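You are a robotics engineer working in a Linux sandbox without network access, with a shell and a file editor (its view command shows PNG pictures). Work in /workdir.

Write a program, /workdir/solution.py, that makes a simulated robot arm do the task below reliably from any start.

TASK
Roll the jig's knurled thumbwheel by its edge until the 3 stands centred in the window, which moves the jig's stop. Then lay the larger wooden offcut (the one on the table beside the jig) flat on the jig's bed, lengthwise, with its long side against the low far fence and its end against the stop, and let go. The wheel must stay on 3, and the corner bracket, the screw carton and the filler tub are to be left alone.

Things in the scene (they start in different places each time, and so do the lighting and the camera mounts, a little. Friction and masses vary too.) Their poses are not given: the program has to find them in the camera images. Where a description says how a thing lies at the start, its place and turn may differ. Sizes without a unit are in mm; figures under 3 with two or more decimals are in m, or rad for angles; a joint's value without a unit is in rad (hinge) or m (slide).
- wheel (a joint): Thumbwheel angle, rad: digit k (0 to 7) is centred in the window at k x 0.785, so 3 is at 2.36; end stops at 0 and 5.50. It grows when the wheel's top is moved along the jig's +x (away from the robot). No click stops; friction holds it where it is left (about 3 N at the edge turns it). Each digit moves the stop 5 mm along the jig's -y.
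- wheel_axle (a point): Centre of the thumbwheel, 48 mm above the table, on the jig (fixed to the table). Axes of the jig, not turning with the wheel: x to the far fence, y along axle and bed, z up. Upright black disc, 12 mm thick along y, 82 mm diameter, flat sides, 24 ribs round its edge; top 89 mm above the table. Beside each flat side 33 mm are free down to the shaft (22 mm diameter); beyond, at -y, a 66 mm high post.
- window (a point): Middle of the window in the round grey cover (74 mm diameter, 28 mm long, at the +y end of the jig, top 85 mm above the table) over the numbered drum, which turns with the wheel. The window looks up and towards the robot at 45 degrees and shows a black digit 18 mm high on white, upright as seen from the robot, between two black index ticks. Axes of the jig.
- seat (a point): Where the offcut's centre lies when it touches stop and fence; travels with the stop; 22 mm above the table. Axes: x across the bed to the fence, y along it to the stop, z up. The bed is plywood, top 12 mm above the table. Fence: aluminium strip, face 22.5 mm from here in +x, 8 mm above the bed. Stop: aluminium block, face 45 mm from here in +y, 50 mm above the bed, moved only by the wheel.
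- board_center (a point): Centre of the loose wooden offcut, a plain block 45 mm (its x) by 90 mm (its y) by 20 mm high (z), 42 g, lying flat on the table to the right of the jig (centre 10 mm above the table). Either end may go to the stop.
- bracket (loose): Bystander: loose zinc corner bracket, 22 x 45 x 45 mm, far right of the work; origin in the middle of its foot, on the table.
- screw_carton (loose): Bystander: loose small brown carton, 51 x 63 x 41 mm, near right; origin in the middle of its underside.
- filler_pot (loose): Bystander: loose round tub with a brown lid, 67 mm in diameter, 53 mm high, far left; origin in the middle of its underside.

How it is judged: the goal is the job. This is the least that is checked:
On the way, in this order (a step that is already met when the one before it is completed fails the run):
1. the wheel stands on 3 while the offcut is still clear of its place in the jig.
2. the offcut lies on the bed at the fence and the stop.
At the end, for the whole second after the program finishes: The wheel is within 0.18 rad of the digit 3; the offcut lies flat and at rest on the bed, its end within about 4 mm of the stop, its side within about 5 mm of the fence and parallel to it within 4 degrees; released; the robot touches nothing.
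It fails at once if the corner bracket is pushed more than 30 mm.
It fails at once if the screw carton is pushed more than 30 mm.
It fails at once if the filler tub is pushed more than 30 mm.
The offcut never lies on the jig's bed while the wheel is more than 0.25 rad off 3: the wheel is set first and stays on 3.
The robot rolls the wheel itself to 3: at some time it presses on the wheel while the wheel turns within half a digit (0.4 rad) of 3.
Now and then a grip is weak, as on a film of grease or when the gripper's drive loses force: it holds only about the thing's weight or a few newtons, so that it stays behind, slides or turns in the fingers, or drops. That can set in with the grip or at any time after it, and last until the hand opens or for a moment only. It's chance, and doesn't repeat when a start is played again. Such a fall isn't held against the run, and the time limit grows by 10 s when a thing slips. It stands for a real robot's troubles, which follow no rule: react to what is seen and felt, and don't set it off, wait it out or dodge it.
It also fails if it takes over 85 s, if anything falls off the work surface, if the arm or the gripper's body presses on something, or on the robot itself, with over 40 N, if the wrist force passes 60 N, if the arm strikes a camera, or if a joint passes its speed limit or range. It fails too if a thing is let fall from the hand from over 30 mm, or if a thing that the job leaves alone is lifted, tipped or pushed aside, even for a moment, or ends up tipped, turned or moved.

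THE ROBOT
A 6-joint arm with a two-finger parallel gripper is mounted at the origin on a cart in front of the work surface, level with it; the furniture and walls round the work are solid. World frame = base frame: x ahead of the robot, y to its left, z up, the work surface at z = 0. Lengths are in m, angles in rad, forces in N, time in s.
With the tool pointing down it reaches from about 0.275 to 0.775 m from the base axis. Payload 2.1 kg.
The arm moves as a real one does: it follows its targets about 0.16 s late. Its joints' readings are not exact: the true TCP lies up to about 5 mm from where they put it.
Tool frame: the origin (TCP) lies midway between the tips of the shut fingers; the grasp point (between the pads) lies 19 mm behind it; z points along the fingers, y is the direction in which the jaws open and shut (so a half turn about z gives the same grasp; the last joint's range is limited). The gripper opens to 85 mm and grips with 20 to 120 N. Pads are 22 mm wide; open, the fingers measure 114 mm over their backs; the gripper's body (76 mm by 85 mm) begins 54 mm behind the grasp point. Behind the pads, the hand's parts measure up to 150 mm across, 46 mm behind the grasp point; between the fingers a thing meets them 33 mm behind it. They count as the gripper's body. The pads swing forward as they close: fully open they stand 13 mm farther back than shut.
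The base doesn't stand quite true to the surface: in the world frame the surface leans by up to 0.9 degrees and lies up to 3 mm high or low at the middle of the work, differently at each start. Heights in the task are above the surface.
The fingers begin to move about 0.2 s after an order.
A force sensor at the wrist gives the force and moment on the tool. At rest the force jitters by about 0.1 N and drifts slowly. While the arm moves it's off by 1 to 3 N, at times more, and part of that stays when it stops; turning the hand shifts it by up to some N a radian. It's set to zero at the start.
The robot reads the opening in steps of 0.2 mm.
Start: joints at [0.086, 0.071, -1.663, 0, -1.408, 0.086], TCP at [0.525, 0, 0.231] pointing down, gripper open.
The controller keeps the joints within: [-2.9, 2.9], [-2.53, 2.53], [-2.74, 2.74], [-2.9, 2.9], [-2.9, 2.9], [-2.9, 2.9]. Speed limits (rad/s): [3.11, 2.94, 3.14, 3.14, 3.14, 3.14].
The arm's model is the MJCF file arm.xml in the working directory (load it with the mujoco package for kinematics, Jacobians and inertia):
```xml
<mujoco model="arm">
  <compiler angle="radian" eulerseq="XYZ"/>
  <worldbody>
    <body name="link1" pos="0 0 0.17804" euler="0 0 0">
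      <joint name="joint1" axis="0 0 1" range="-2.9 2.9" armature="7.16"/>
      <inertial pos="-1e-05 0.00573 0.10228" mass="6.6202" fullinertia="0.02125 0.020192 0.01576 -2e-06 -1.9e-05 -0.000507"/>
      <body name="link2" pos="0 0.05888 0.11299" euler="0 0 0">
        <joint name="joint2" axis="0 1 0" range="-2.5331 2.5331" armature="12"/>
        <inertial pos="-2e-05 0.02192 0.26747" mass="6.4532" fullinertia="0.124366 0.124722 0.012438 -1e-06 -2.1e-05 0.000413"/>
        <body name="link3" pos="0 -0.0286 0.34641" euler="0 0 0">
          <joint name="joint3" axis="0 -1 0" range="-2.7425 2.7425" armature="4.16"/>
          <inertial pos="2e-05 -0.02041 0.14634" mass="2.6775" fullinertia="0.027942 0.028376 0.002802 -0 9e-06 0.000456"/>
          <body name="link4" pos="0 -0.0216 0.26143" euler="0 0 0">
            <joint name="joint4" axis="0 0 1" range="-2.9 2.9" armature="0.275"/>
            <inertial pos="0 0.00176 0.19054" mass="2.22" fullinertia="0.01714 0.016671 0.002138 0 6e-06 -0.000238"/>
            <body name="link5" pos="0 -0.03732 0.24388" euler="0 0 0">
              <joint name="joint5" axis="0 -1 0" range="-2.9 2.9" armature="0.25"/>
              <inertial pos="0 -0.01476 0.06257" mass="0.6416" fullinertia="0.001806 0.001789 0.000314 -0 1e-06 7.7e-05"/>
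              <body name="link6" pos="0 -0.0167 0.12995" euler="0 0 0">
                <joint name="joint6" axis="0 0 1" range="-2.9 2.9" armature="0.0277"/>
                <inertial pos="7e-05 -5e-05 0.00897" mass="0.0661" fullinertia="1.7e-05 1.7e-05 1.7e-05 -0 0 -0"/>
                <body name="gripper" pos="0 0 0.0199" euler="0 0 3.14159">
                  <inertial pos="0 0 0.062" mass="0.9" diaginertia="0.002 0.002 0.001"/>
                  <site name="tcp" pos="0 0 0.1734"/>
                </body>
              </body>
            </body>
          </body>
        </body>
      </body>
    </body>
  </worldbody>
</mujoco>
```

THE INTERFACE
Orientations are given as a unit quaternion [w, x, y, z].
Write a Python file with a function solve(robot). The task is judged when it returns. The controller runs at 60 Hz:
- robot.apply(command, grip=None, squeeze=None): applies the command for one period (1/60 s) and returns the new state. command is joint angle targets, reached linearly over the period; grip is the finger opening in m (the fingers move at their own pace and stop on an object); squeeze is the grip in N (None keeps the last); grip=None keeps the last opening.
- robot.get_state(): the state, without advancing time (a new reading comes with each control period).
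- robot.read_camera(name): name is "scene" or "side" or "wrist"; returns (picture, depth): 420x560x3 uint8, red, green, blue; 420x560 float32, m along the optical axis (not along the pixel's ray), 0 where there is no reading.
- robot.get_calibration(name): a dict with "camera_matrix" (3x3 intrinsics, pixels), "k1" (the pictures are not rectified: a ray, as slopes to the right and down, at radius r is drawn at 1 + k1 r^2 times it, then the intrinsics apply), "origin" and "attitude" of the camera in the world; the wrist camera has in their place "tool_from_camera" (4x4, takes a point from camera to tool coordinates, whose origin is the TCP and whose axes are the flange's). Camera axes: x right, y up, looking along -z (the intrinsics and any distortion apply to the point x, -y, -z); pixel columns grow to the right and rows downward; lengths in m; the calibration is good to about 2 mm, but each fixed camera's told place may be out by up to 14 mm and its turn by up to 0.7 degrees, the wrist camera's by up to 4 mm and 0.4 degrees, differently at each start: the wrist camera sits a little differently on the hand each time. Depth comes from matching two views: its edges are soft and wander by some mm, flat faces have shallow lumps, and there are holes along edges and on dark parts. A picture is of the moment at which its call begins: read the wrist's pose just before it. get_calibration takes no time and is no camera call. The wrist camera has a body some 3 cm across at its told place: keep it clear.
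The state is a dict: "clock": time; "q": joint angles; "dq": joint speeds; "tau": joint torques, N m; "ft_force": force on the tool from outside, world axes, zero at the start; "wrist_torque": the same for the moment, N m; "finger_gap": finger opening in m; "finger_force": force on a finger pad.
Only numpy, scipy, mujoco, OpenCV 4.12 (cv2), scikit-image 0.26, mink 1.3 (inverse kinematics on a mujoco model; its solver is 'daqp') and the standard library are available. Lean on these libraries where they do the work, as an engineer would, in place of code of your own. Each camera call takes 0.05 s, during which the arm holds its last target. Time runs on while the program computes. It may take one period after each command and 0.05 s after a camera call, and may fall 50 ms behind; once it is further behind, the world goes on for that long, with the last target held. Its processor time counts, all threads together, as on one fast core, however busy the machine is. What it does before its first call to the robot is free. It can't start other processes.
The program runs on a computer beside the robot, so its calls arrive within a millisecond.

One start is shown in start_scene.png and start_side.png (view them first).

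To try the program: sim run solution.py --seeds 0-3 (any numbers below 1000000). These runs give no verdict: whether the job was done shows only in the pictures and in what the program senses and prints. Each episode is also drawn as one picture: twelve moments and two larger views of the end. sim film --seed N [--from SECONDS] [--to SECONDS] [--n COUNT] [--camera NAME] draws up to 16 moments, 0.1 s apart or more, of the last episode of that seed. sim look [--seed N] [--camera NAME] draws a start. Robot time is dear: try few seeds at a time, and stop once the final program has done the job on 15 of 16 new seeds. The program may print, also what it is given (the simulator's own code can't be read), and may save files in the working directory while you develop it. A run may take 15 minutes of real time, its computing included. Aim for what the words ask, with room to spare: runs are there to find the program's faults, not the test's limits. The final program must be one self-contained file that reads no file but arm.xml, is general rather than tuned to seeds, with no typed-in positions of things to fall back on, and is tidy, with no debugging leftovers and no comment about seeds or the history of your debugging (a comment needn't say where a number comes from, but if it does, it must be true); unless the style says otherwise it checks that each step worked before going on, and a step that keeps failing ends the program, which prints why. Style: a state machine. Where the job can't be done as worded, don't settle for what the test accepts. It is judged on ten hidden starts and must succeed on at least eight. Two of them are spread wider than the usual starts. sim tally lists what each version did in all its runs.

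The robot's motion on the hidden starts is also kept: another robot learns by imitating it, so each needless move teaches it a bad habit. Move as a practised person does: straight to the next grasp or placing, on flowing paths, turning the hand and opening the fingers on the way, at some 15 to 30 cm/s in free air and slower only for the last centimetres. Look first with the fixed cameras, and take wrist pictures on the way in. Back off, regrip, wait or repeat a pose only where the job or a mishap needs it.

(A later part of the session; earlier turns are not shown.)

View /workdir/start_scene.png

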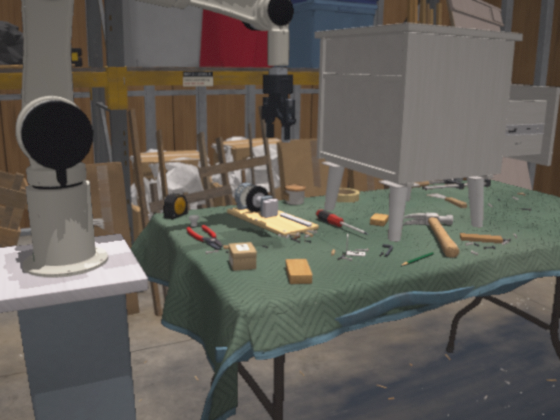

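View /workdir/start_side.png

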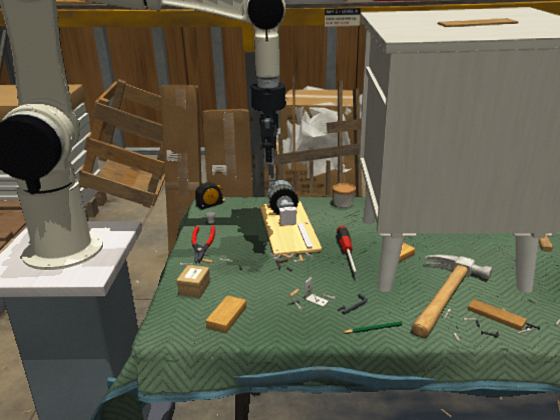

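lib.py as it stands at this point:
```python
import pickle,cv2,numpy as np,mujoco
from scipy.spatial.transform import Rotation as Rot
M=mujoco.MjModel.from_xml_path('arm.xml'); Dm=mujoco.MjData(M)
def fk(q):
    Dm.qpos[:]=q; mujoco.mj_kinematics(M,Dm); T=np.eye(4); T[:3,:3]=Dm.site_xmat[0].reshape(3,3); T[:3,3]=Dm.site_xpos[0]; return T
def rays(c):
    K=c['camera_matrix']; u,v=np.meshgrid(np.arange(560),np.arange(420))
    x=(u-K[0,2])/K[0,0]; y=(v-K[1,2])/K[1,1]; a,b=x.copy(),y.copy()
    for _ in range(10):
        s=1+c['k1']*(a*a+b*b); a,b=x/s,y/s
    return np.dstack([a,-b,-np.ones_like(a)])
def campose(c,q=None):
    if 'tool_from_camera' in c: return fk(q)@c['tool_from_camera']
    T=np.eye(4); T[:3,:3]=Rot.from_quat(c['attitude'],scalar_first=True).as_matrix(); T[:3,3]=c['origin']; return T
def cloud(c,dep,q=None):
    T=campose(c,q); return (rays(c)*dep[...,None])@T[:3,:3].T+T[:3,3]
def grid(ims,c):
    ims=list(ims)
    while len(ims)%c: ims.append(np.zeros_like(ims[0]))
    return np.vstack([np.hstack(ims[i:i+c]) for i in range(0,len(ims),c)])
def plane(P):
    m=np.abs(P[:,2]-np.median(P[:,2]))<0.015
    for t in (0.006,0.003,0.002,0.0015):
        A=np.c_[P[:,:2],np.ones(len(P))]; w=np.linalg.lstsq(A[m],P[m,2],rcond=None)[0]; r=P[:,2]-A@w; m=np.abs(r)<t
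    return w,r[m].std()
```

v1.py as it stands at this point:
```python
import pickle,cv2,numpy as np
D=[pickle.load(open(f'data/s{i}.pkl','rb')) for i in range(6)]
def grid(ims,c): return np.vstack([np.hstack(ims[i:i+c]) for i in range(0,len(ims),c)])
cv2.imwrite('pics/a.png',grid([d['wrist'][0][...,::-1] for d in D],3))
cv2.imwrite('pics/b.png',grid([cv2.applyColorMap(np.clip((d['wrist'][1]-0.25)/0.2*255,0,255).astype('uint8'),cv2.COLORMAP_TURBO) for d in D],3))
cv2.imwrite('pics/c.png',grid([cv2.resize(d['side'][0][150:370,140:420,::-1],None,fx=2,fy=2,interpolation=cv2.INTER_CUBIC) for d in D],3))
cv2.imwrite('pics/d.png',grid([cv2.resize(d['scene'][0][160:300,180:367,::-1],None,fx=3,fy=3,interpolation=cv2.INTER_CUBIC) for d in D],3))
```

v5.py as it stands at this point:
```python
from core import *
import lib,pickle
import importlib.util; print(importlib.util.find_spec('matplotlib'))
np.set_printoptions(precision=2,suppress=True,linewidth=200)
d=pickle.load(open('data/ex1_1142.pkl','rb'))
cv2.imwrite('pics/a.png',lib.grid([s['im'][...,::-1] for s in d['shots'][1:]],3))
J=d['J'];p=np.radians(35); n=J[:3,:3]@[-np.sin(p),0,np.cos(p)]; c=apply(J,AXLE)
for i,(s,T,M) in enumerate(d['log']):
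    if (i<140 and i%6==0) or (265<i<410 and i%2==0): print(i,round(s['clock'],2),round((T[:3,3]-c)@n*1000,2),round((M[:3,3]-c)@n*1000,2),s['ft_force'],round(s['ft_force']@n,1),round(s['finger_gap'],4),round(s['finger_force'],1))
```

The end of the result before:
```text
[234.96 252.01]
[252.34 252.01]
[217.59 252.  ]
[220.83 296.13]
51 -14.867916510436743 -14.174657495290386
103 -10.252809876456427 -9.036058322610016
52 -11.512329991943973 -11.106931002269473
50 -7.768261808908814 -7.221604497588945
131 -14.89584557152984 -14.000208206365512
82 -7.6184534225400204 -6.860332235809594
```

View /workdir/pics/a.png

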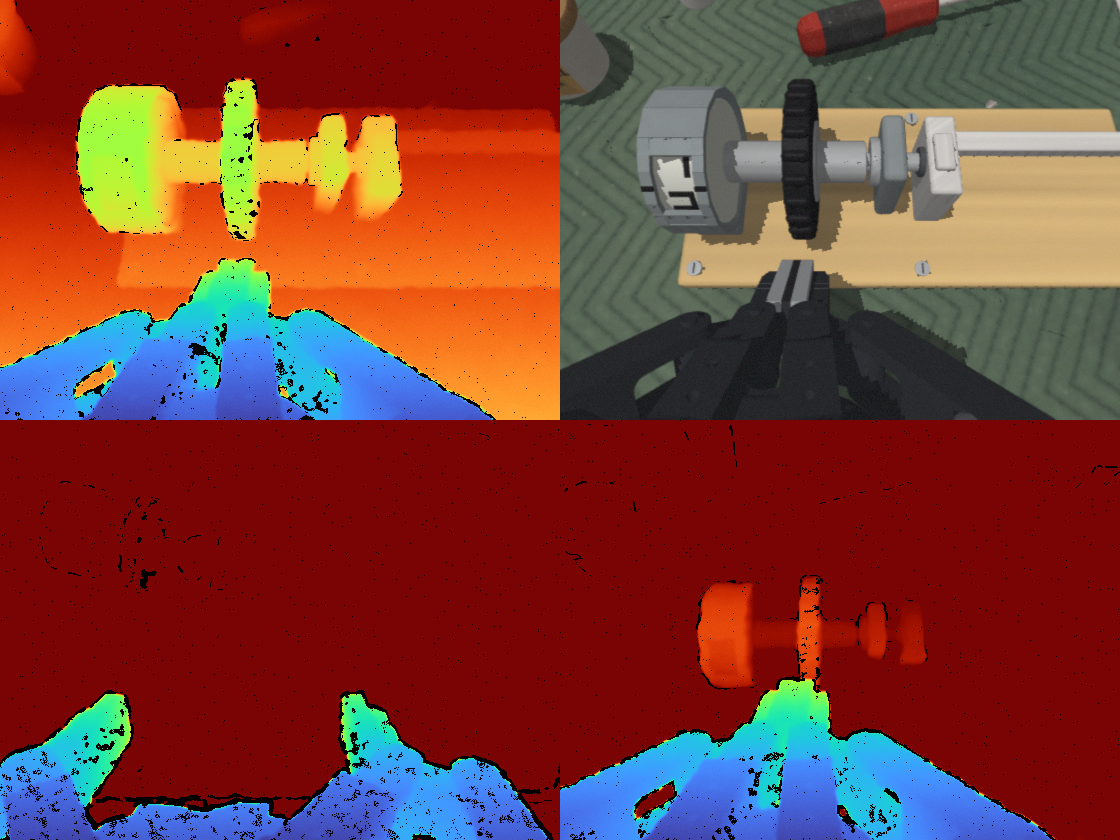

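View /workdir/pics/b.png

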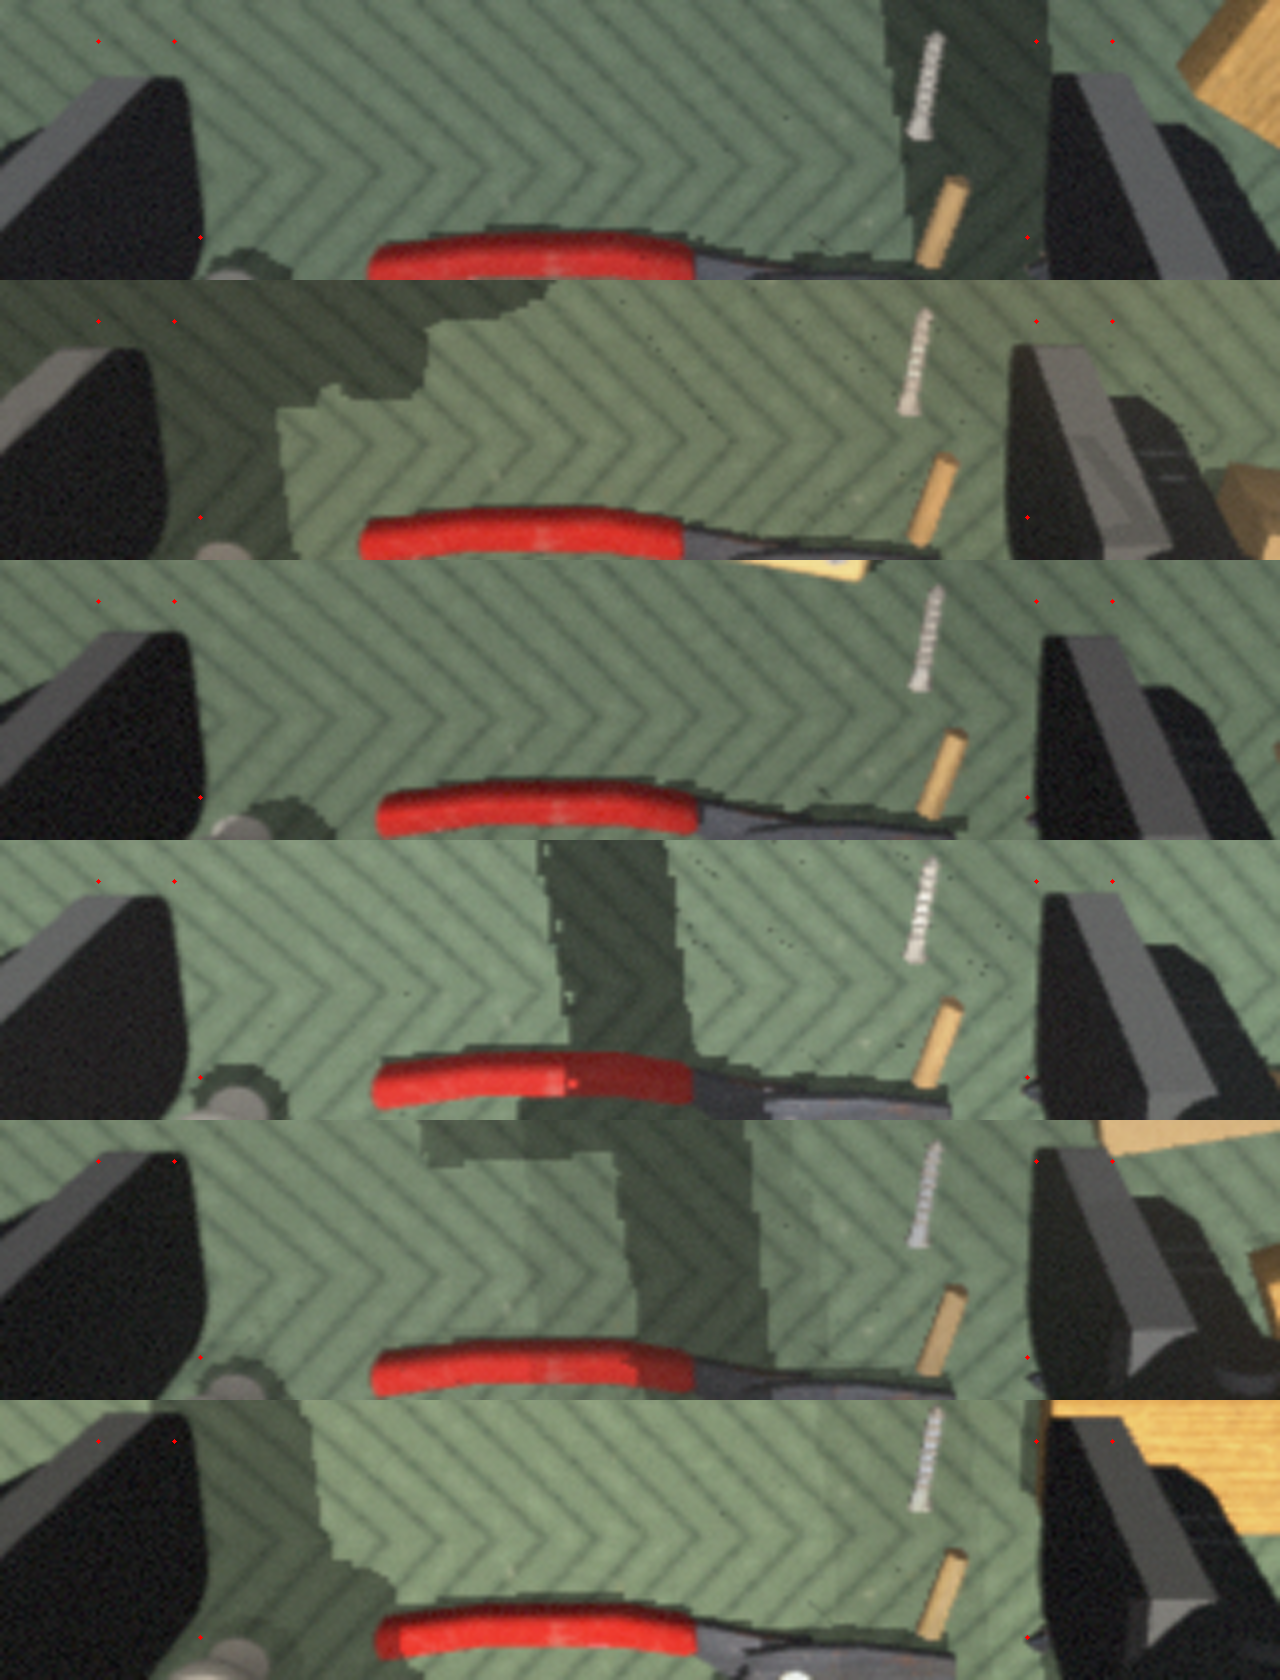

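```bash
cd /workdir; cat > solution.py <<'E'
"""Roll a jig's thumbwheel to 3, then lay an offcut against the jig's fence and stop.

The job is a state machine (class Job). The shut fingertips roll the wheel by its ribbed
edge under force control while the wrist camera reads the window. The offcut is gripped by
its upper half, so that the pads clear the fence, and is seated by touch.

Poses are 4x4 matrices in the world frame. The frame of a box (the jig's bed, the offcut)
lies in the middle of its underside. Units are m, rad, N and s.
"""
from collections import Counter, deque

import cv2
import mink
import mujoco
import numpy as np
from scipy.interpolate import BSpline
from scipy.optimize import least_squares
from scipy.spatial.transform import Rotation

cv2.setNumThreads(1)

# The jig, in its own frame
BED = np.array([0.120, 0.278, 0.012])
AXLE = np.array([0.0, 0.0635, 0.048])
WHEEL_RADIUS = 0.041
FENCE_X = 0.0225
STOP_Y_AT_ZERO = -0.0065
STOP_TRAVEL = 0.005 / (np.pi / 4)       # per rad of the wheel
DRUM_RADIUS, COVER_RADIUS = 0.032, 0.037
WINDOW_Y, WINDOW_ANGLE = 0.1175, -np.pi / 4     # angles about the axle count from the top towards +x
WINDOW_HALF_WIDTH, WINDOW_HALF_ANGLE = 0.009, 0.33
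DIGIT_PITCH = np.pi / 4
DIGIT_SEGMENTS = ("abcdef", "bc", "abged", "abgcd", "fgbc", "afgcd", "afgedc", "abc")
DIGIT_HEIGHT, DIGIT_WIDTH, DIGIT_STROKE = 0.018, 0.0112, 0.0024
GOAL_ANGLE = 3 * DIGIT_PITCH

OFFCUT = np.array([0.045, 0.090, 0.020])

# Warmth, log(red / blue) less the table's, above which a pixel may be of the bed or of the offcut
BED_WARMTH, OFFCUT_WARMTH = 0.27, 0.78
DARK = 35

# The robot
DT = 1 / 60
LAG = 0.16
WORK_AREA = np.array([[0.27, -0.42], [0.74, 0.42]])
PAD_HALF_WIDTH, PAD_THICKNESS, PAD_LINING = 0.011, 0.0069, 0.0015
SPEED, ACCELERATION, TURN_RATE = 0.26, 0.7, 1.5

# Rolling
ROLL_LEAN = np.radians(25)      # the hand leans back so that its camera sees into the window
STROKE_LIMITS = (-1.30, 1.13)   # wheel turn either side of where the fingers point at the axle
ROLL_RATE, ROLL_FORCE = 0.9, 12.0
RIM_STIFFNESS = 18e3
RIM_STANDOFF = 0.003

# Gripping and seating
OPENING, SQUEEZE = 0.062, 50.0
GRIP_HEIGHT = 0.0085            # TCP above the offcut's underside; the half-open pads stand 2 mm higher
SEAT_STANDOFF = np.array([0.002, 0.002, 0.002])
SEAT_SPEED, SEAT_FORCE = 0.005, 2.0


class Failure(Exception):
    """The job cannot go on."""


class Interrupted(Exception):
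    """A move was broken off; the machine goes on in the given state."""

    def __init__(self, state, reason):
        super().__init__(reason)
        self.state = state


# ---------------------------------------------------------------- geometry

def pose(position=(0, 0, 0), rotvec=(0, 0, 0)):
    T = np.eye(4)
    T[:3, :3] = Rotation.from_rotvec(rotvec).as_matrix()
    T[:3, 3] = position
    return T


def planar(x, y, yaw):
    return pose((x, y, 0), (0, 0, yaw))


def pointing_down(yaw):
    return planar(0, 0, yaw) @ pose(rotvec=(np.pi, 0, 0))


def outward(T, points):
    """Points given in frame T, in T's parent frame."""
    return np.asarray(points) @ T[:3, :3].T + T[:3, 3]


def inward(T, points):
    """Points given in T's parent frame, in frame T."""
    return (np.asarray(points) - T[:3, 3]) @ T[:3, :3]


def between(A, B):
    return np.linalg.solve(A, B)


def rotvec_of(T):
    return Rotation.from_matrix(T[:3, :3]).as_rotvec()


def yaw_of(T):
    return np.arctan2(T[1, 0], T[0, 0])


def tilt_of(T):
    return np.arccos(min(T[2, 2], 1.0))


def wrap(angle, period=2 * np.pi):
    return (angle + period / 2) % period - period / 2


def ease(value, start, end):
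    s = np.clip((value - start) / (end - start), 0, 1)
    return s * s * (3 - 2 * s)


def radial(angle):
    """Direction away from the wheel's axle, in the jig's frame."""
    return np.stack([np.sin(angle), np.zeros_like(angle), np.cos(angle)], -1)


def fit_plane(points, error, bands):
    """Frame of a roughly level plane, fitted to the points within ever narrower bands of it."""
    A = np.c_[points[:, :2], np.ones(len(points))]
    for band in bands:
        inliers = abs(error) < band
        if inliers.sum() < 30:
            return None
        a, b, c = np.linalg.lstsq(A[inliers], points[inliers, 2], rcond=None)[0]
        error = points[:, 2] - A @ (a, b, c)
    return pose((0, 0, c), (np.arctan(b), -np.arctan(a), 0))


# ---------------------------------------------------------------- seeing

class Camera:
    """A camera's optics and its mount (in the world, or on the tool for the wrist camera)."""

    STRIDE = 2

    def __init__(self, calibration):
        self.K, self.k1 = calibration["camera_matrix"], calibration["k1"]
        if "tool_from_camera" in calibration:
            self.mount = np.array(calibration["tool_from_camera"])
        else:
            attitude = Rotation.from_quat(calibration["attitude"], scalar_first=True)
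            self.mount = pose(calibration["origin"], attitude.as_rotvec())
        pixels = np.mgrid[0:420:self.STRIDE, 0:560:self.STRIDE][::-1].reshape(2, -1).T.astype(float)
        slopes = cv2.undistortPoints(pixels[:, None], self.K, np.array([self.k1, 0, 0, 0]))[:, 0]
        self.rays = np.c_[slopes[:, 0], -slopes[:, 1], -np.ones(len(slopes))]

    def pixels(self, points):
        slopes = points[..., :2] / np.maximum(-points[..., 2:], 1e-3) * (1, -1)
        r2 = np.minimum(slopes[..., :1] ** 2 + slopes[..., 1:] ** 2, 2.0)
        return slopes * (1 + self.k1 * r2) * np.diag(self.K)[:2] + self.K[:2, 2]

    def align_with_pads(self, picture, gap):
        """Correct the wrist camera's place from where it sees the corners of the fully open pads."""
        log = cv2.GaussianBlur(np.log(picture.astype(np.float32) + 15), None, 0.7)
        shifts = np.mgrid[-16:16.1:0.25, -16:16.1:0.25].reshape(2, -1).T

        def mean_step(points, across):
            uv = self.pixels(inward(self.mount, points)) + shifts[:, None]
            a, b = (cv2.remap(log, np.float32(uv + s * np.array(across)), None, cv2.INTER_LINEAR) for s in (1, -1))
            return a - b

        corners, seen = [], []
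        for side in (1, -1):
            corner = np.array([PAD_HALF_WIDTH, side * (gap / 2 + PAD_LINING), -0.0132])
            lining_edge = corner - np.outer(np.linspace(0.002, 0.018, 10), (0, 0, 1))
            tip_edge = corner + np.outer(np.linspace(-0.002, 0.004, 8), (0, side, 0))
            score = mean_step(lining_edge, (side, 0)).mean((1, 2))
            score += np.minimum(np.linalg.norm(mean_step(tip_edge, (0, 1)), axis=2), 1.0).mean(1) * 0.3
            score += np.linalg.norm(mean_step(tip_edge, (0, 1)), axis=2).mean(1) * 0.1
            corners.append(corner)
            seen.append(self.pixels(inward(self.mount, corner)) + shifts[score.argmax()])
        fit = least_squares(lambda t: (self.pixels(inward(self.mount, corners - t)) - seen).ravel(), np.zeros(3))
        believable = np.linalg.norm(fit.x) < 0.007 and abs(fit.fun).max() < 2
        if believable:
            self.mount[:3, 3] += fit.x
        return fit.x if believable else None


class View:
    """One picture with its depth, and the table's plane as this picture shows it."""

    def __init__(self, camera, picture, depth, tool=np.eye(4), table=None):
        self.camera, self.pose, self.depth = camera, tool @ camera.mount, depth
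        sparse = depth[::camera.STRIDE, ::camera.STRIDE].ravel()
        self.points = outward(self.pose, camera.rays * sparse[:, None])[sparse > 0]
        self.grey = cv2.cvtColor(picture, cv2.COLOR_RGB2GRAY).astype(np.float32)
        log = cv2.LUT(picture, np.log(np.arange(256, dtype=np.float32) + 8))
        self.warmth = log[..., 0] - log[..., 2]

        low = self.points[::3]
        low = low[np.all((low[:, :2] > WORK_AREA[0]) & (low[:, :2] < WORK_AREA[1]), 1) & (abs(low[:, 2]) < 0.04)]
        height = low[:, 2] - np.percentile(low[:, 2], 30) if table is None else inward(table, low)[:, 2]
        fitted = fit_plane(low, height, (0.007, 0.005, 0.003, 0.003, 0.002))
        self.table = table if fitted is None else fitted
        if self.table is None:
            raise Failure("the table is not in view")
        cloth = low[abs(inward(self.table, low)[:, 2]) < 0.003]
        if len(cloth):
            self.warmth -= np.nanmedian(self.sample(self.warmth, cloth[None]))

    def sample(self, image, points, interpolation=cv2.INTER_LINEAR):
        """An image's values at a 2-D array of world points; NaN outside the picture."""
        uv = self.camera.pixels(inward(self.pose, points)).astype(np.float32)
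        return cv2.remap(image, uv, None, interpolation, borderValue=np.nan)

    def surface(self, points):
        """Where the lines of sight through the points meet what is seen; NaN without a reading."""
        depth = self.sample(self.depth, points, cv2.INTER_NEAREST)
        depth[depth == 0] = np.nan
        own = inward(self.pose, points)
        return outward(self.pose, own * (depth / -own[..., 2])[..., None])

    def level(self, frame):
        """The frame turned parallel to the table, at the same place."""
        own = between(self.table, frame)
        return self.table @ pose(own[:3, 3], (0, 0, yaw_of(own)))


def search_box(view, size, warm, yaws, cell, ceiling):
    """The pose in the work area that best explains a box-shaped patch of warm colour, or None."""
    x, y = (np.arange(low, high, cell) for low, high in WORK_AREA.T)
    grid = outward(view.table, np.dstack([*np.meshgrid(x, y, indexing="ij"), np.full((len(x), len(y)), size[2] / 2)]))
    warmth = view.sample(view.warmth, grid)
    height = inward(view.table, view.surface(grid))[..., 2]
    evidence = np.nan_to_num(np.clip((warmth - warm) / 0.1, -1, 1))
    evidence[(warmth > 1.5) | (height < -0.02)] = -1
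    evidence[(height > ceiling) | (view.sample(view.grey, grid) < DARK)] = 0

    sight = inward(view.table, view.pose[:3, 3]) - (x.mean(), y.mean(), 0)
    smear = sight[:2] / sight[2] * size[2] / 2
    n = int((np.hypot(*size[:2]) / 2 + 0.03) / cell)
    best = (0.0, None)
    for yaw in yaws:
        corners = outward(planar(0, 0, yaw), size / 2 * [[1, 1, 0], [1, -1, 0], [-1, -1, 0], [-1, 1, 0]])[:, :2]
        hull = cv2.convexHull(np.int32((np.r_[corners + smear, corners - smear][:, ::-1] / cell + n) * 16))
        inside = cv2.fillConvexPoly(np.zeros((2 * n + 1,) * 2, np.float32), hull, 1, shift=4)
        around = cv2.dilate(inside, np.ones((7, 7))) - inside
        score = cv2.filter2D(evidence, -1, (inside / inside.sum() - around / around.sum()) / 2,
                             borderType=cv2.BORDER_CONSTANT)
        i, j = np.unravel_index(score.argmax(), score.shape)
        if score[i, j] > best[0]:
            best = (score[i, j], planar(x[i], y[j], yaw))
    return view.table @ best[1] if best[0] > 0.35 else None


def outline_marks(size, eye):
    """Points along a box's outline as seen from the eye, with their outward normals."""
    marks, normals = [], []
    for axis, sign in ((0, 1), (0, -1), (1, 1), (1, -1)):
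        side = np.zeros((int(size[1 - axis] / 0.003), 3))
        side[:, axis] = sign * size[axis] / 2
        side[:, 1 - axis] = np.linspace(-1, 1, len(side)) * (size[1 - axis] / 2 - 0.004)
        side[:, 2] = 0 if sign * eye[axis] > size[axis] / 2 else size[2]
        marks.append(side)
        normals.append(np.tile(sign * np.eye(3)[axis], (len(side), 1)))
    return np.vstack(marks), np.vstack(normals)


def fit_outline(view, frame, size, warm, reaches):
    """Slide and turn a box in its own plane onto its colour edges; None if too few are found."""
    for reach in reaches:
        eye = inward(frame, view.pose[:3, 3])
        marks, normals = outline_marks(size, eye)
        offsets = np.linspace(-reach, reach, 41)
        probes = outward(frame, marks[:, None] + normals[:, None] * offsets[:, None])
        warmth = view.sample(view.warmth, probes)
        level = np.clip(np.nan_to_num(warmth) - warm, -0.15, 0.15)
        k = np.cumsum(level - level.mean(1, keepdims=True), 1).argmax(1)
        edges = marks + normals * (offsets[k] + reach / 40)[:, None]

        rows = np.arange(len(k))
        beyond = outward(frame, edges + 0.003 * normals)[None]
        hidden = inward(frame, view.surface(beyond))[0, :, 2] > size[2] + 0.008
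        good = ((k > 2) & (k < 37) & ~hidden & (view.sample(view.grey, beyond)[0] > DARK)
                & (warmth[rows, np.maximum(k - 5, 0)] > warm) & (warmth[rows, np.minimum(k + 6, 40)] < warm))
        if good.sum() < 15:
            return None
        marks, normals, edges = marks[good], normals[good], edges[good]

        # The last three rows hold the pose in any direction that no visible edge fixes.
        A = np.r_[np.c_[normals[:, :2], np.cross(edges, normals)[:, 2]], np.diag([0.7, 0.7, 0.02])]
        b = np.r_[((edges - marks) * normals).sum(1), np.zeros(3)]
        fit = least_squares(lambda v: A @ v - b, np.zeros(3), lambda v: A, loss="soft_l1",
                            f_scale=reach / 15, x_scale=(1, 1, 20), xtol=1e-3)
        frame = frame @ planar(*fit.x)
    return frame if np.median(abs(fit.fun)) < reach / 3 else None


def top_face(size, share):
    x, y = (np.linspace(-1, 1, 25) * share * s / 2 for s in size[:2])
    return np.dstack([*np.meshgrid(x, y), np.full((25, 25), size[2])])


def track_jig(view, jig, reaches=(0.008, 0.004)):
    """The jig's pose in a wrist picture, starting from an estimate; None if it is not seen."""
    jig = view.level(jig)
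    height = inward(jig, view.surface(outward(jig, top_face(BED, 0.85))))[..., 2] - BED[2]
    height = height[abs(height) < 0.007]
    if len(height) < 30:
        return None
    return fit_outline(view, jig @ pose((0, 0, np.median(height))), BED, BED_WARMTH, reaches)


def track_offcut(view, offcut, reaches=(0.012, 0.004)):
    """The offcut's pose in a wrist picture, lying or held, flat or not; None if it is not seen."""
    for reach in reaches:
        face = outward(offcut, top_face(OFFCUT, 0.7))
        warmth, seen = view.sample(view.warmth, face), inward(offcut, view.surface(face))
        wood = (warmth > OFFCUT_WARMTH - 0.1) & np.isfinite(seen[..., 2]) & (view.sample(view.grey, face) > DARK)
        if wood.sum() < 100:
            return None
        seen = seen[wood]
        top = fit_plane(seen, seen[:, 2] - np.median(seen[:, 2]), (0.008, 0.003, 0.0015))
        if top is None:
            return None
        offcut = offcut @ top @ pose((0, 0, -OFFCUT[2]))
        if tilt_of(between(view.table, offcut)) < np.radians(3):
            offcut = view.level(offcut)
        offcut = fit_outline(view, offcut, OFFCUT, np.median(warmth[wood]) - 0.18, (reach,))
        if offcut is None:
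            return None
    return offcut


def angle_from_stop(view, jig):
    """The wheel's angle, to about half a digit, from where the stop stands; None if it is not seen."""
    x, y, z = inward(jig, view.points).T
    y = y[(abs(x) < 0.014) & (abs(z - 0.059) < 0.006) & (abs(y - STOP_Y_AT_ZERO + 0.015) < 0.03)]
    return (STOP_Y_AT_ZERO - np.percentile(y, 4)) / STOP_TRAVEL if len(y) > 25 else None


class Dial:
    """Reads the wheel's angle by matching the window, unrolled, to a drawing of the whole drum."""

    CELL = 0.00025
    SIDE_PLAY = 8       # cells

    def __init__(self):
        self.step = self.CELL / DRUM_RADIUS
        rows, columns = int(WINDOW_HALF_ANGLE / self.step), int(0.007 / self.CELL)
        angles = WINDOW_ANGLE - np.arange(-rows, rows + 1) * self.step
        y = WINDOW_Y - np.arange(-columns, columns + 1) * self.CELL
        self.patch = (AXLE * (1, 0, 1) + DRUM_RADIUS * radial(angles))[:, None] + np.outer(y, (0, 1, 0))

        margin = rows + 15
        self.angles = (np.arange(int(7 * DIGIT_PITCH / self.step) + 31) - 15) * self.step
        drum = np.zeros((len(self.angles) + 2 * rows, 2 * (columns + self.SIDE_PLAY) + 1), np.float32)
        ends = dict(a=(-1, -1, 1, -1), g=(-1, 0, 1, 0), d=(-1, 1, 1, 1), f=(-1, -1, -1, 0),
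                    b=(1, -1, 1, 0), e=(-1, 0, -1, 1), c=(1, 0, 1, 1))
        half = (np.array([DIGIT_WIDTH, DIGIT_HEIGHT]) - DIGIT_STROKE) / 2
        for digit in range(-1, 9):
            centre = np.array([columns + self.SIDE_PLAY, margin + digit * DIGIT_PITCH / self.step])
            for segment in DIGIT_SEGMENTS[digit % 8]:
                box = np.reshape(ends[segment], (2, 2)) * half + np.array([[-1], [1]]) * (DIGIT_STROKE - self.CELL) / 2
                cv2.rectangle(drum, *np.rint(centre + box / self.CELL).astype(int).tolist(), 1, cv2.FILLED)
        self.drum = cv2.GaussianBlur(drum, None, 1.5)

    def read(self, view, jig, expected=None):
        """The wheel's angle, or None if the window cannot be made out."""
        sight = inward(jig, view.pose[:3, 3]) - self.patch
        arm, across = (self.patch - AXLE)[..., ::2], sight[..., ::2]
        a, b = (across ** 2).sum(-1), (arm * across).sum(-1)
        reach = (np.sqrt(b * b + a * (COVER_RADIUS ** 2 - DRUM_RADIUS ** 2)) - b) / a
        x, y, z = np.moveaxis(self.patch + sight * reach[..., None] - AXLE * (1, 0, 1), -1, 0)
        visible = (abs(np.arctan2(x, z) - WINDOW_ANGLE) < WINDOW_HALF_ANGLE - 0.03) & (abs(y - WINDOW_Y) < WINDOW_HALF_WIDTH - 0.001)

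        grey = view.sample(view.grey, outward(jig, self.patch))
        if visible.mean() < 0.4 or np.isnan(grey).any():
            return None
        paper = cv2.morphologyEx(grey, cv2.MORPH_CLOSE, np.ones((19, 19)))
        ink = np.float32(np.clip((0.65 - grey / (paper + 1)) / 0.35, 0, 1))
        match = cv2.matchTemplate(self.drum, ink, cv2.TM_CCOEFF_NORMED, mask=np.float32(visible))
        match = np.nan_to_num(match, posinf=0, neginf=0).max(1)
        doubt = 0 if expected is None else 0.3 * ease(abs(self.angles - expected), 0.2, 1.0)
        best = (match - doubt).argmax()
        self.quality = match[best]
        return self.angles[best] if match[best] > 0.7 else None


# ---------------------------------------------------------------- moving

class Path:
    """A smooth path from one pose to another, drawn towards the given corner points."""

    def __init__(self, start, corners, goal, turning=(0.0, 0.85)):
        controls = np.array([start[:3, 3], *corners, goal[:3, 3]])
        degree = min(2, len(controls) - 1)
        knots = np.r_[[0] * degree, np.linspace(0, 1, len(controls) - degree + 1), [1] * degree]
        self.points = BSpline(knots, controls, degree)(np.linspace(0, 1, 200))
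        self.distances = np.r_[0, np.cumsum(np.linalg.norm(np.diff(self.points, axis=0), axis=1) + 1e-9)]
        self.length = self.distances[-1]
        self.start, self.turn, self.turning = start, rotvec_of(between(start, goal)), turning
        turning_length = self.length * (turning[1] - turning[0])
        self.top_speed = min(SPEED, TURN_RATE * turning_length / max(np.linalg.norm(self.turn), 1e-6))

    def at(self, share):
        T = self.start @ pose(rotvec=self.turn * ease(share, *self.turning))
        T[:3, 3] = [np.interp(share * self.length, self.distances, c) for c in self.points.T]
        return T


class Arm:
    """Commands the tool in Cartesian space and reads the robot's sensors."""

    def __init__(self, robot):
        self.robot = robot
        model = mujoco.MjModel.from_xml_path("arm.xml")
        self.targets, self.readings = mink.Configuration(model), mink.Configuration(model)
        self.task = mink.FrameTask("tcp", "site", position_cost=1.0, orientation_cost=0.1)
        self.limits = [mink.ConfigurationLimit(model, min_distance_from_limits=0.04),
                       mink.VelocityLimit(model, {model.joint(i).name: 2.4 for i in range(model.njnt)})]
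        self.state = robot.get_state()
        self.targets.update(self.state["q"])
        self.command, self.opening = self.tool, None

    @property
    def tool(self):
        self.readings.update(self.state["q"])
        return self.readings.get_transform_frame_to_world("tcp", "site").as_matrix()

    @property
    def force(self):
        return np.array(self.state["ft_force"])

    @property
    def gap(self):
        return self.state["finger_gap"]

    def step(self, command):
        self.task.set_target(mink.SE3.from_matrix(command))
        velocity = mink.solve_ik(self.targets, [self.task], DT, "daqp", damping=1e-7, limits=self.limits)
        self.targets.integrate_inplace(velocity, DT)
        self.command = command
        self.state = self.robot.apply(self.targets.q.copy(), self.opening, SQUEEZE)

    def hold(self, seconds, until=lambda: False):
        """Stand for at most the given time; True if the condition came about."""
        for _ in range(round(seconds / DT)):
            self.step(self.command)
            if until():
                return True
        return False

    def glide(self, plan, events=(), watch=None, end_speed=0.0):
        """Follow the path that plan(start) gives.

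        Each event, (distance before the end, action), is acted on without stopping; the path is
        then planned anew and the change is blended in. watch() is called in every period.
        """
        start, events = self.command, deque(events)
        path, share, speed = plan(start), 0.0, 0.0
        change, changed_at = np.zeros(6), 0.0
        while share < 1:
            left = (1 - share) * path.length
            if events and left <= events[0][0]:
                events.popleft()[1]()
                path, changed_at = plan(start), share
                offset = between(path.at(share), self.command)
                change = np.r_[offset[:3, 3], rotvec_of(offset)]
            braking = np.sqrt(end_speed ** 2 + 2 * 0.7 * ACCELERATION * left)
            speed = min(speed + ACCELERATION * DT, path.top_speed, braking)
            share = min(1.0, share + speed * DT / path.length)
            fading = change * (1 - ease(share, changed_at, 0.7 + 0.3 * changed_at))
            self.step(path.at(share) @ pose(fading[:3], fading[3:]))
            if watch:
                watch()


# ---------------------------------------------------------------- the job

class Job:
    """The state machine. Each state is a method that returns the next state, or None when done."""

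    MAX_VISITS = 5

    def __init__(self, robot):
        self.dial = Dial()
        self.robot, self.arm = robot, Arm(robot)
        self.cameras = {name: Camera(robot.get_calibration(name)) for name in ("side", "wrist")}
        self.table = self.jig = self.offcut = None
        self.angle = None           # the wheel's
        self.stroke = 0.0           # where the fingertips are on the rim, see rim_pose
        self.height_error = 0.0     # how far the fingertips felt the rim above where it was seen
        self.in_hand = None         # the offcut's pose in the tool's frame
        self.seat_yaw = 0.0         # which end of the offcut goes to the stop

    def run(self):
        state, visits = self.survey, Counter()
        while state:
            visits[state.__name__] += 1
            if visits[state.__name__] > self.MAX_VISITS:
                raise Failure(f"the step '{state.__name__}' keeps failing")
            try:
                state = state()
            except Interrupted as interruption:
                self.say(interruption)
                state = interruption.state

    def say(self, text):
        print(f"{self.arm.state['clock']:5.1f} s  {text}")

    # ------------------------------------------------------------ looking

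    def look(self):
        self.arm.state = self.robot.get_state()
        tool = self.arm.tool
        view = View(self.cameras["wrist"], *self.robot.read_camera("wrist"), tool, self.table)
        self.table = view.table
        return view

    def look_at_jig(self):
        view = self.look()
        jig = track_jig(view, self.jig)
        if jig is not None:
            self.jig = jig
        return view

    def read_window(self):
        """Read the wheel's angle, leaving the jig's pose as it is; None if it cannot be read."""
        view = self.look()
        jig = track_jig(view, self.jig, (0.004,))
        return self.dial.read(view, self.jig if jig is None else jig, self.angle)

    def find_from_afar(self, name, ceiling):
        """The jig and the offcut as a fixed camera sees them, or None."""
        if name not in self.cameras:
            self.cameras[name] = Camera(self.robot.get_calibration(name))
        view = View(self.cameras[name], *self.robot.read_camera(name))
        jig = search_box(view, BED, BED_WARMTH, np.radians(np.arange(-40, 41, 5)), 0.007, 0.035)
        offcut = search_box(view, OFFCUT, OFFCUT_WARMTH, np.radians(np.arange(0, 180, 12)), 0.005, ceiling)
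        if jig is None or offcut is None:
            return None
        jig = fit_outline(view, jig, BED, BED_WARMTH, (0.02, 0.01, 0.006))
        refined = fit_outline(view, offcut, OFFCUT, OFFCUT_WARMTH, (0.012, 0.006))
        return None if jig is None else (jig, offcut if refined is None else refined)

    # ------------------------------------------------------------ poses

    def rim_pose(self, stroke, clearance):
        """The tool's pose with the shut fingertips on the rim, and the rim's normal there.

        The hand keeps its attitude. As stroke grows, the wheel turns by as much: carried by the
        fingertips' far edge, then under their flat end, then carried by their near edge.
        """
        flat = np.clip(stroke, -PAD_THICKNESS / WHEEL_RADIUS, PAD_THICKNESS / WHEEL_RADIUS)
        normal = radial(stroke - flat - ROLL_LEAN)
        tip = AXLE + (WHEEL_RADIUS + clearance) * normal + flat * WHEEL_RADIUS * radial(np.pi / 2 - ROLL_LEAN)
        return self.jig @ pose(tip, (0, -ROLL_LEAN, 0)) @ pointing_down(np.pi / 2), self.jig[:3, :3] @ normal

    def stop_y(self):
        return STOP_Y_AT_ZERO - STOP_TRAVEL * self.angle

    def seat(self, standoff=np.zeros(3)):
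        """The offcut's pose against fence and stop on the bed, or short of each by the standoff."""
        place = np.array([FENCE_X - OFFCUT[0] / 2, self.stop_y() - OFFCUT[1] / 2, BED[2]])
        return self.jig @ pose(place + standoff * (-1, -1, 1), (0, 0, self.seat_yaw))

    def grasp_pose(self):
        return self.offcut @ pose((0, 0, GRIP_HEIGHT + self.height_error)) @ pointing_down(np.pi / 2)

    def choose_grasp(self):
        """Of the two ways round to grip and to lay the offcut, take those that turn the hand least."""
        def hand_yaw(frame):
            """The hand's yaw from the arm's own plane, which the last joint has to supply."""
            return wrap(yaw_of(frame) + np.pi / 2 - np.arctan2(frame[1, 3], frame[0, 3]))

        now, options = -self.arm.state["q"][5], []
        for flip in (0, np.pi):
            grip = hand_yaw(self.offcut @ planar(0, 0, flip))
            for seat_yaw in (0, np.pi):
                turns = abs(grip - now), abs(hand_yaw(self.jig @ planar(0, 0, seat_yaw)) - grip)
                options.append((abs(grip) > 2.7 or max(turns) > 2.9, sum(turns), flip, seat_yaw))
        _, _, flip, self.seat_yaw = min(options)
        self.offcut = self.offcut @ planar(0, 0, flip)

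    # ------------------------------------------------------------ guards

    def guard(self, limit, state):
        """A watch that breaks a move off if the hand runs into something."""
        rest = self.arm.force

        def watch():
            if np.linalg.norm(self.arm.force - rest) > limit:
                self.arm.step(self.arm.tool)
                raise Interrupted(state, "the hand met something on its way")
        return watch

    def check_held(self):
        if self.arm.gap < OFFCUT[0] - 0.005:
            raise Interrupted(self.recover, "the offcut has slipped from the fingers")

    # ------------------------------------------------------------ states

    def survey(self):
        """Find the jig and the offcut with a fixed camera, and tie them to the wrist camera's view."""
        found = self.find_from_afar("side", 0.035) or self.find_from_afar("scene", 0.035)
        if found is None:
            self.say("the jig and the offcut are not both in sight")
            return self.survey
        jig, offcut = found

        camera = self.cameras["wrist"] = Camera(self.robot.get_calibration("wrist"))
        picture, depth = self.robot.read_camera("wrist")
        shift = camera.align_with_pads(picture, self.arm.gap)
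        self.say(f"wrist camera shift {None if shift is None else np.round(shift * 1000, 1)}")
        view = View(camera, picture, depth, self.arm.tool)
        self.table = view.table
        self.jig = view.table @ planar(*inward(view.table, jig[:3, 3])[:2], yaw_of(jig))
        closer = track_jig(view, self.jig, (0.03, 0.015, 0.006))
        if closer is not None:
            self.jig = closer
            self.angle = angle_from_stop(view, self.jig)
        self.offcut = self.jig @ between(jig, offcut)
        return self.reach_wheel

    def reach_wheel(self):
        """Bring the shut fingertips to where one stroke along the rim will roll the wheel to 3."""
        read = False

        def plan(start):
            turn = 0.0 if self.angle is None else GOAL_ANGLE - self.angle
            first, last = STROKE_LIMITS if turn > 0 else STROKE_LIMITS[::-1]
            self.stroke = first * min(1.0, abs(turn / (last - first)))
            goal, normal = self.rim_pose(self.stroke, RIM_STANDOFF)
            corners = [goal[:3, 3] + 0.03 * normal + (0, 0, 0.015), goal[:3, 3] + 0.01 * normal]
            axle = outward(self.jig, AXLE)
            if np.linalg.norm(start[:3, 3] - axle) < 0.08:
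                middle = (start[:3, 3] + goal[:3, 3]) / 2 - axle
                corners = [axle + 1.5 * (start[:3, 3] - axle), axle + 0.075 * middle / np.linalg.norm(middle),
                           goal[:3, 3] + 0.02 * normal]
            return Path(start, corners, goal, (0.0, 0.9))

        def glance():
            nonlocal read
            view = self.look_at_jig()
            if self.angle is None:
                self.angle = angle_from_stop(view, self.jig)
            angle = self.dial.read(view, self.jig, self.angle)
            self.say(f"glance {self.angle} {angle} {getattr(self.dial,'quality',0)}")
            if angle is not None:
                self.angle, read = angle, True

        self.arm.opening = 0.0
        self.arm.glide(plan, [(0.09, glance), (0.035, glance)], self.guard(15, self.back_off_wheel), end_speed=0.01)
        if not read:
            glance()
        if not read:
            raise Interrupted(self.back_off_wheel, "the window cannot be read")
        return self.roll_wheel

    def roll_wheel(self):
        """Press on the rim and stroke along it until the window shows the 3 centred."""
        arm, clearance, rate = self.arm, RIM_STANDOFF, 0.0
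        arm.hold(0.1)
        rest = arm.force
        on_the_way = deque(maxlen=round(LAG / DT))      # commands the arm has yet to carry out
        felt = []

        def move():
            command, normal = self.rim_pose(self.stroke, clearance)
            arm.step(command)
            on_the_way.append(clearance)
            return (arm.force - rest) @ normal

        def press():
            nonlocal clearance, force
            coming = RIM_STIFFNESS * (on_the_way[0] - clearance)
            clearance += 7.0 * DT * (force + coming - ROLL_FORCE) / RIM_STIFFNESS
            force = move()
            if abs(clearance) > 0.008 or force > 45:
                raise Interrupted(self.back_off_wheel, "the fingertips have lost the rim")
            if abs(self.stroke) < 0.15:
                felt.append(on_the_way[0] + force / RIM_STIFFNESS)

        def check():
            command, normal = self.rim_pose(self.stroke, clearance)
            behind = (command[:3, 3] - arm.tool[:3, 3]) @ np.cross(self.jig[:3, 1], normal) / WHEEL_RADIUS
            angle = self.read_window()
            self.say(f"check {self.angle:.3f} {angle and angle + behind} {self.dial.quality:.2f} stroke {self.stroke:.2f}")
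            if angle is not None:
                self.angle = angle + (behind if rate else 0.0)
            return angle is not None

        force = move()
        while force < 2.5:
            clearance -= 0.007 * DT
            force = move()
            if clearance < -0.007:
                raise Interrupted(self.back_off_wheel, "the rim is not where it was seen")
        for _ in range(6):
            press()

        checked = abs(GOAL_ANGLE - self.angle) < 0.5
        for _ in range(4):
            while True:
                left = np.clip(self.stroke + GOAL_ANGLE - self.angle, *STROKE_LIMITS) - self.stroke
                if abs(left) < 0.002:
                    break
                rate = min(rate + 3.0 * DT, ROLL_RATE, np.sqrt(2 * 1.5 * abs(left)))
                turn = np.clip(left, -rate * DT, rate * DT)
                self.stroke, self.angle = self.stroke + turn, self.angle + turn
                press()
                if not checked and abs(GOAL_ANGLE - self.angle) < 0.4:
                    checked = True
                    check()
            rate = 0.0
            for _ in range(round(1.5 * LAG / DT)):
                press()
            if not check():
                raise Interrupted(self.back_off_wheel, "the window cannot be read")
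            at_limit = not STROKE_LIMITS[0] + 0.01 < self.stroke < STROKE_LIMITS[1] - 0.01
            if abs(GOAL_ANGLE - self.angle) < (0.08 if at_limit else 0.05):
                self.say(f"the window shows {self.angle / DIGIT_PITCH:.2f} felt {np.median(felt) if felt else None}")
                return self.reach_offcut
            if at_limit:
                break
        raise Interrupted(self.back_off_wheel, f"the stroke ended at {self.angle / DIGIT_PITCH:.2f}")

    def back_off_wheel(self):
        """Lift the fingertips off the rim for another stroke."""
        away = self.arm.command[:3, 3] - outward(self.jig, AXLE)
        goal = pose(0.012 * away / np.linalg.norm(away)) @ self.arm.command
        self.arm.glide(lambda start: Path(start, [], goal))
        return self.reach_wheel

    def reach_offcut(self):
        """Go to the offcut, opening and turning the hand on the way and coming straight down on it."""
        seen = False
        away = self.arm.command[:3, 3] - outward(self.jig, AXLE)
        at_wheel = np.linalg.norm(away) < 0.06

        def plan(start):
            goal = self.grasp_pose()
            up = -goal[:3, 2]
            if at_wheel:
                normal = self.rim_pose(self.stroke, 0)[1]
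                corners = [start[:3, 3] + 0.02 * normal, start[:3, 3] + 0.03 * normal + (0, 0, 0.035),
                           goal[:3, 3] + 0.125 * up, goal[:3, 3] + 0.04 * up]
                return Path(start, corners, goal, (0.05, 0.8))
            return Path(start, [goal[:3, 3] + max(0.05, start[2, 3] - goal[2, 3]) * up, goal[:3, 3] + 0.03 * up], goal, (0.0, 0.6))

        def confirm_wheel():
            angle = self.read_window()
            self.say(f"confirm {angle} {self.dial.quality}")
            if angle is not None:
                self.angle = angle
            if abs(self.angle - GOAL_ANGLE) > 0.1:
                raise Interrupted(self.reach_wheel, "the wheel moved as the fingers left it")
            self.arm.opening = OPENING

        def glance():
            nonlocal seen
            offcut = track_offcut(self.look(), self.offcut, (0.006, 0.004) if seen else (0.02, 0.01, 0.004))
            self.say(f"offcut {None if offcut is None else (between(self.offcut,offcut)[:3,3]*1000).round(1)}")
            if offcut is not None:
                self.offcut, seen = offcut, True

        def last_glance():
            glance()
            if not seen:
                raise Interrupted(self.recover, "the offcut is not where it was seen")

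        self.choose_grasp()
        events = [(0.13, glance), (0.075, last_glance)]
        if at_wheel:
            events.insert(0, (plan(self.arm.command).length - 0.02, confirm_wheel))
        else:
            self.arm.opening, events = OPENING, events[1:]
        self.arm.glide(plan, events, self.guard(25, self.recover))
        return self.grasp

    def grasp(self):
        """Shut the fingers across the offcut's width."""
        arm = self.arm
        arm.opening = 0.0
        gaps = deque(maxlen=5)

        def stopped():
            gaps.append(arm.gap)
            return arm.gap < OPENING - 0.006 and len(gaps) == gaps.maxlen and np.ptp(gaps) < 0.0005

        arm.hold(1.5, stopped)
        if abs(arm.gap - OFFCUT[0]) > 0.004:
            raise Interrupted(self.recover, f"the fingers stopped at {arm.gap * 1000:.0f} mm, not on the offcut's width")
        self.in_hand = between(arm.tool, self.offcut)
        self.in_hand[1, 3] = 0.0
        self.in_hand = self.in_hand @ planar(0, 0, -yaw_of(between(pointing_down(np.pi / 2), np.eye(4)).T @ self.in_hand))
        return self.carry

    def carry(self):
        """Lift the offcut over the things on the table and bring it down just short of its seat."""
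        def plan(start):
            goal = self.seat(SEAT_STANDOFF) @ np.linalg.inv(self.in_hand)
            distance = np.linalg.norm(goal[:3, 3] - start[:3, 3])
            lift = np.clip(distance, 0.015, 0.075)
            above = [self.jig[:3, :3] @ (lift * np.array(c)) for c in ((-0.1, -0.2, 0.85), (-0.04, -0.05, 0.25))]
            return Path(start, [start[:3, 3] + (0, 0, lift), *(goal[:3, 3] + above)], goal, (0.15, 0.8))

        def glance():
            view = self.look_at_jig()
            tool = self.arm.tool
            offcut = track_offcut(view, tool @ self.in_hand, (0.012, 0.003))
            self.say(f"in hand {None if offcut is None else (between(tool @ self.in_hand,offcut)[:3,3]*1000).round(1)}")
            self.check_held()
            if offcut is None:
                raise Interrupted(self.release, "the offcut is not seen as it was gripped")
            self.in_hand = between(tool, offcut)

        bump = self.guard(20, self.release)

        def watch():
            self.check_held()
            bump()

        self.arm.glide(plan, [(0.06, glance)], watch, end_speed=SEAT_SPEED)
        return self.seat_offcut

    def seat_offcut(self):
        """Creep towards fence, stop and bed, and halt in each direction as it is felt."""
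        arm = self.arm
        arm.hold(LAG)
        start, rest = arm.command, arm.force
        directions = self.jig[:3, :3] * (1, 1, -1)
        travel, free = np.zeros(3), np.ones(3, bool)
        while free.any():
            travel[free] += SEAT_SPEED * DT * np.array([1, 1, 0.7])[free]
            arm.step(pose(directions @ travel) @ start)
            self.check_held()
            push = (rest - arm.force) @ directions
            touching = free & (push > SEAT_FORCE) & (push >= push.max())
            travel[touching] -= SEAT_SPEED * LAG * np.array([1, 1, 0.7])[touching]
            free &= ~touching & (travel < SEAT_STANDOFF + 0.004)
        self.say(f"seated {travel*1000}")
        return self.release

    def release(self):
        """Let go and lift the hand clear."""
        arm = self.arm
        arm.opening = OPENING
        if not arm.hold(1.5, lambda: arm.gap > OFFCUT[0] + 0.007):
            raise Interrupted(self.release, "the fingers have not opened")
        self.offcut = arm.tool @ self.in_hand
        goal = pose((0, 0, 0.075)) @ arm.command
        arm.glide(lambda start: Path(start, [], goal))
        return self.inspect

    def inspect(self):
        """Check that the offcut lies flat against fence and stop, and that the stop has stayed put."""
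        view = self.look_at_jig()
        offcut = track_offcut(view, self.offcut, (0.01, 0.003))
        if offcut is None:
            raise Interrupted(self.recover, "the offcut is not where it was laid")
        self.offcut = offcut
        error = between(self.seat() @ planar(0, 0, -self.seat_yaw), offcut)
        x, y, z = error[:3, 3]
        skew = wrap(yaw_of(error), np.pi)
        self.say(f"the offcut lies {-x * 1000:.1f} mm from the fence and {-y * 1000:.1f} mm from the stop, "
                 f"{np.degrees(skew):.1f} degrees askew z {z*1000:.1f} stop {angle_from_stop(view, self.jig)}")
        if max(abs(x), abs(y), abs(z)) < 0.0025 and max(abs(skew), tilt_of(error)) < np.radians(2.5):
            return None
        return self.reach_offcut

    def recover(self):
        """After a slip or a miss: open, rise for a view and find the offcut again."""
        arm = self.arm
        arm.opening = OPENING
        goal = arm.tool
        goal[2, 3] = max(goal[2, 3], outward(self.jig, (0, 0, 0.11))[2])
        arm.glide(lambda start: Path(start, [], goal))
        arm.hold(1.0, lambda: arm.gap > OPENING - 0.003)
        view = self.look()
        offcut = search_box(view, OFFCUT, OFFCUT_WARMTH, np.radians(np.arange(0, 180, 12)), 0.005, 0.07)
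        if offcut is not None:
            offcut = track_offcut(view, offcut, (0.02, 0.01, 0.004))
        if offcut is None:
            found = self.find_from_afar("side", 0.05) or self.find_from_afar("scene", 0.05)
            if found is None:
                raise Interrupted(self.recover, "the offcut is not in sight")
            offcut = self.jig @ between(*found)
        self.offcut = offcut
        return self.reach_offcut


def solve(robot):
    job = Job(robot)
    try:
        job.run()
        job.say("done")
    except Failure as failure:
        job.say(f"giving up: {failure}")
E
cat > v8.py <<'E'
from solution import *
import lib,pickle,time
np.set_printoptions(precision=2,suppress=True,linewidth=200)
D=[pickle.load(open(f'data/s{i}.pkl','rb')) for i in range(6)]
def pp(T): return None if T is None else np.r_[T[:3,3]*1000,np.degrees(yaw_of(T))].round(1)
class R:
    def __init__(s,d): s.d=d
    def get_state(s): return s.d['state']
    def get_calibration(s,n): return s.d[n+'_cal']
    def read_camera(s,n): return s.d[n]
for d in D:
    j=Job(R(d)); t=time.process_time(); j.survey(); print(round(time.process_time()-t,2),pp(j.jig),pp(j.offcut),j.angle)
    f=j.find_from_afar('scene',.035); print('   scene',f and pp(j.jig@between(*f)))
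    v=j.look(); t=time.process_time(); print('   wrist',pp(track_offcut(v,j.offcut,(.02,.01,.004))),round(time.process_time()-t,3))
d=pickle.load(open('data/ex1_1142.pkl','rb')); j=Job(R(D[0])); j.survey()
for s in d['shots']:
    t=time.process_time(); v=View(j.cameras['wrist'],s['im'],s['dep'],s['T'],j.table); J=track_jig(v,j.jig); j.dial.quality=0; a=j.dial.read(v,J); print(s['tag'],pp(J),a,j.dial.quality,angle_from_stop(v,J),round(time.process_time()-t,3))
E
python v8.py
```

```text
  0.0 s  wrist camera shift [ 1.3 -1.6  4.8]
0.51 [568.7  39.5   1.6 -13.2] [ 444.1 -166.5   -1.7   57.5] 1.0991138839897237
   scene [342.4 332.5   5.1 168.7]
   wrist [ 445.  -166.6   -1.8   57.3] 0.021
  0.0 s  wrist camera shift [0.7 2.7 4.4]
0.45 [566.3 130.   -3.5  13.5] [476.2 -79.4  -2.8   3.3] 0.4900432982440591
   scene [348.2 333.9  -1.3 168.8]
   wrist [476.4 -78.5  -2.9   3.2] 0.03
  0.0 s  wrist camera shift [ 2.2 -0.8  2.4]
0.44 [521.1  89.2  -1.9 -11.2] [ 518.4 -142.9   -3.6   93.9] 0.752225655487594
   scene [351.2 335.9  -1.4 169.4]
   wrist [ 516.6 -141.6   -3.8   93.2] 0.016
  0.0 s  wrist camera shift [-1.2 -0.3  5.6]
0.43 [516.   57.5  -5.1   2.9] [ 435.2 -261.9   -8.8  150.4] 0.11218555650510127
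   scene [343.7 325.   -6.1 167.5]
   wrist [ 434.  -261.2   -9.1  150.8] 0.02
  0.0 s  wrist camera shift [-1.8 -0.2  0.8]
0.39 [555.5 196.1  -0.1 -11.3] [ 388.8 -197.8    1.6   19.3] 1.2826900273523139
   scene [ 322.4  606.4    0.9 -172.2]
   wrist [ 388.6 -196.5    1.3   19.4] 0.022
  0.0 s  wrist camera shift [-4.  -1.3  2.7]
0.38 [592.6  96.9  -3.6  -5.8] [ 418.6 -129.9   -7.3    0.2] 0.0238069690184577
   scene [346.5 328.5  -1.8 166.1]
   wrist [ 419.2 -129.9   -7.     0.7] 0.023
  0.0 s  wrist camera shift [ 1.3 -1.6  4.8]
start [568.7  39.5   1.7 -13.2] None 0.4256024 1.13808621691051 0.159
moving [569.4  39.7   1.7 -13.1] 1.125 0.9498366 1.1619392969486657 0.169
moving [569.9  40.2   2.  -13. ] 1.1796875 0.91635346 0.9794064323322941 0.157
far [570.3  40.4   2.2 -12.8] 1.1875 0.889895 1.0893918693347744 0.136
near [569.9  40.3   1.9 -12.9] 1.203125 0.8697527 1.0893077066435475 0.129
touch [569.9  40.3   1.9 -13. ] 1.203125 0.8640292 1.2418402093938525 0.142
arc-80 [569.7  37.6   1.8 -13.2] 1.171875 0.9712558 0.7276845591560944 0.152
arc-40 [570.   40.4   1.9 -12.8] 1.2265625 0.88532287 1.2124121341846203 0.184
arc0 [570.2  40.    1.9 -13. ] None 0.06237493 1.2344072671574784 0.184
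arc25 [570.3  39.5   1.8 -13. ] None 0.0 1.2884644848420934 0.163
```

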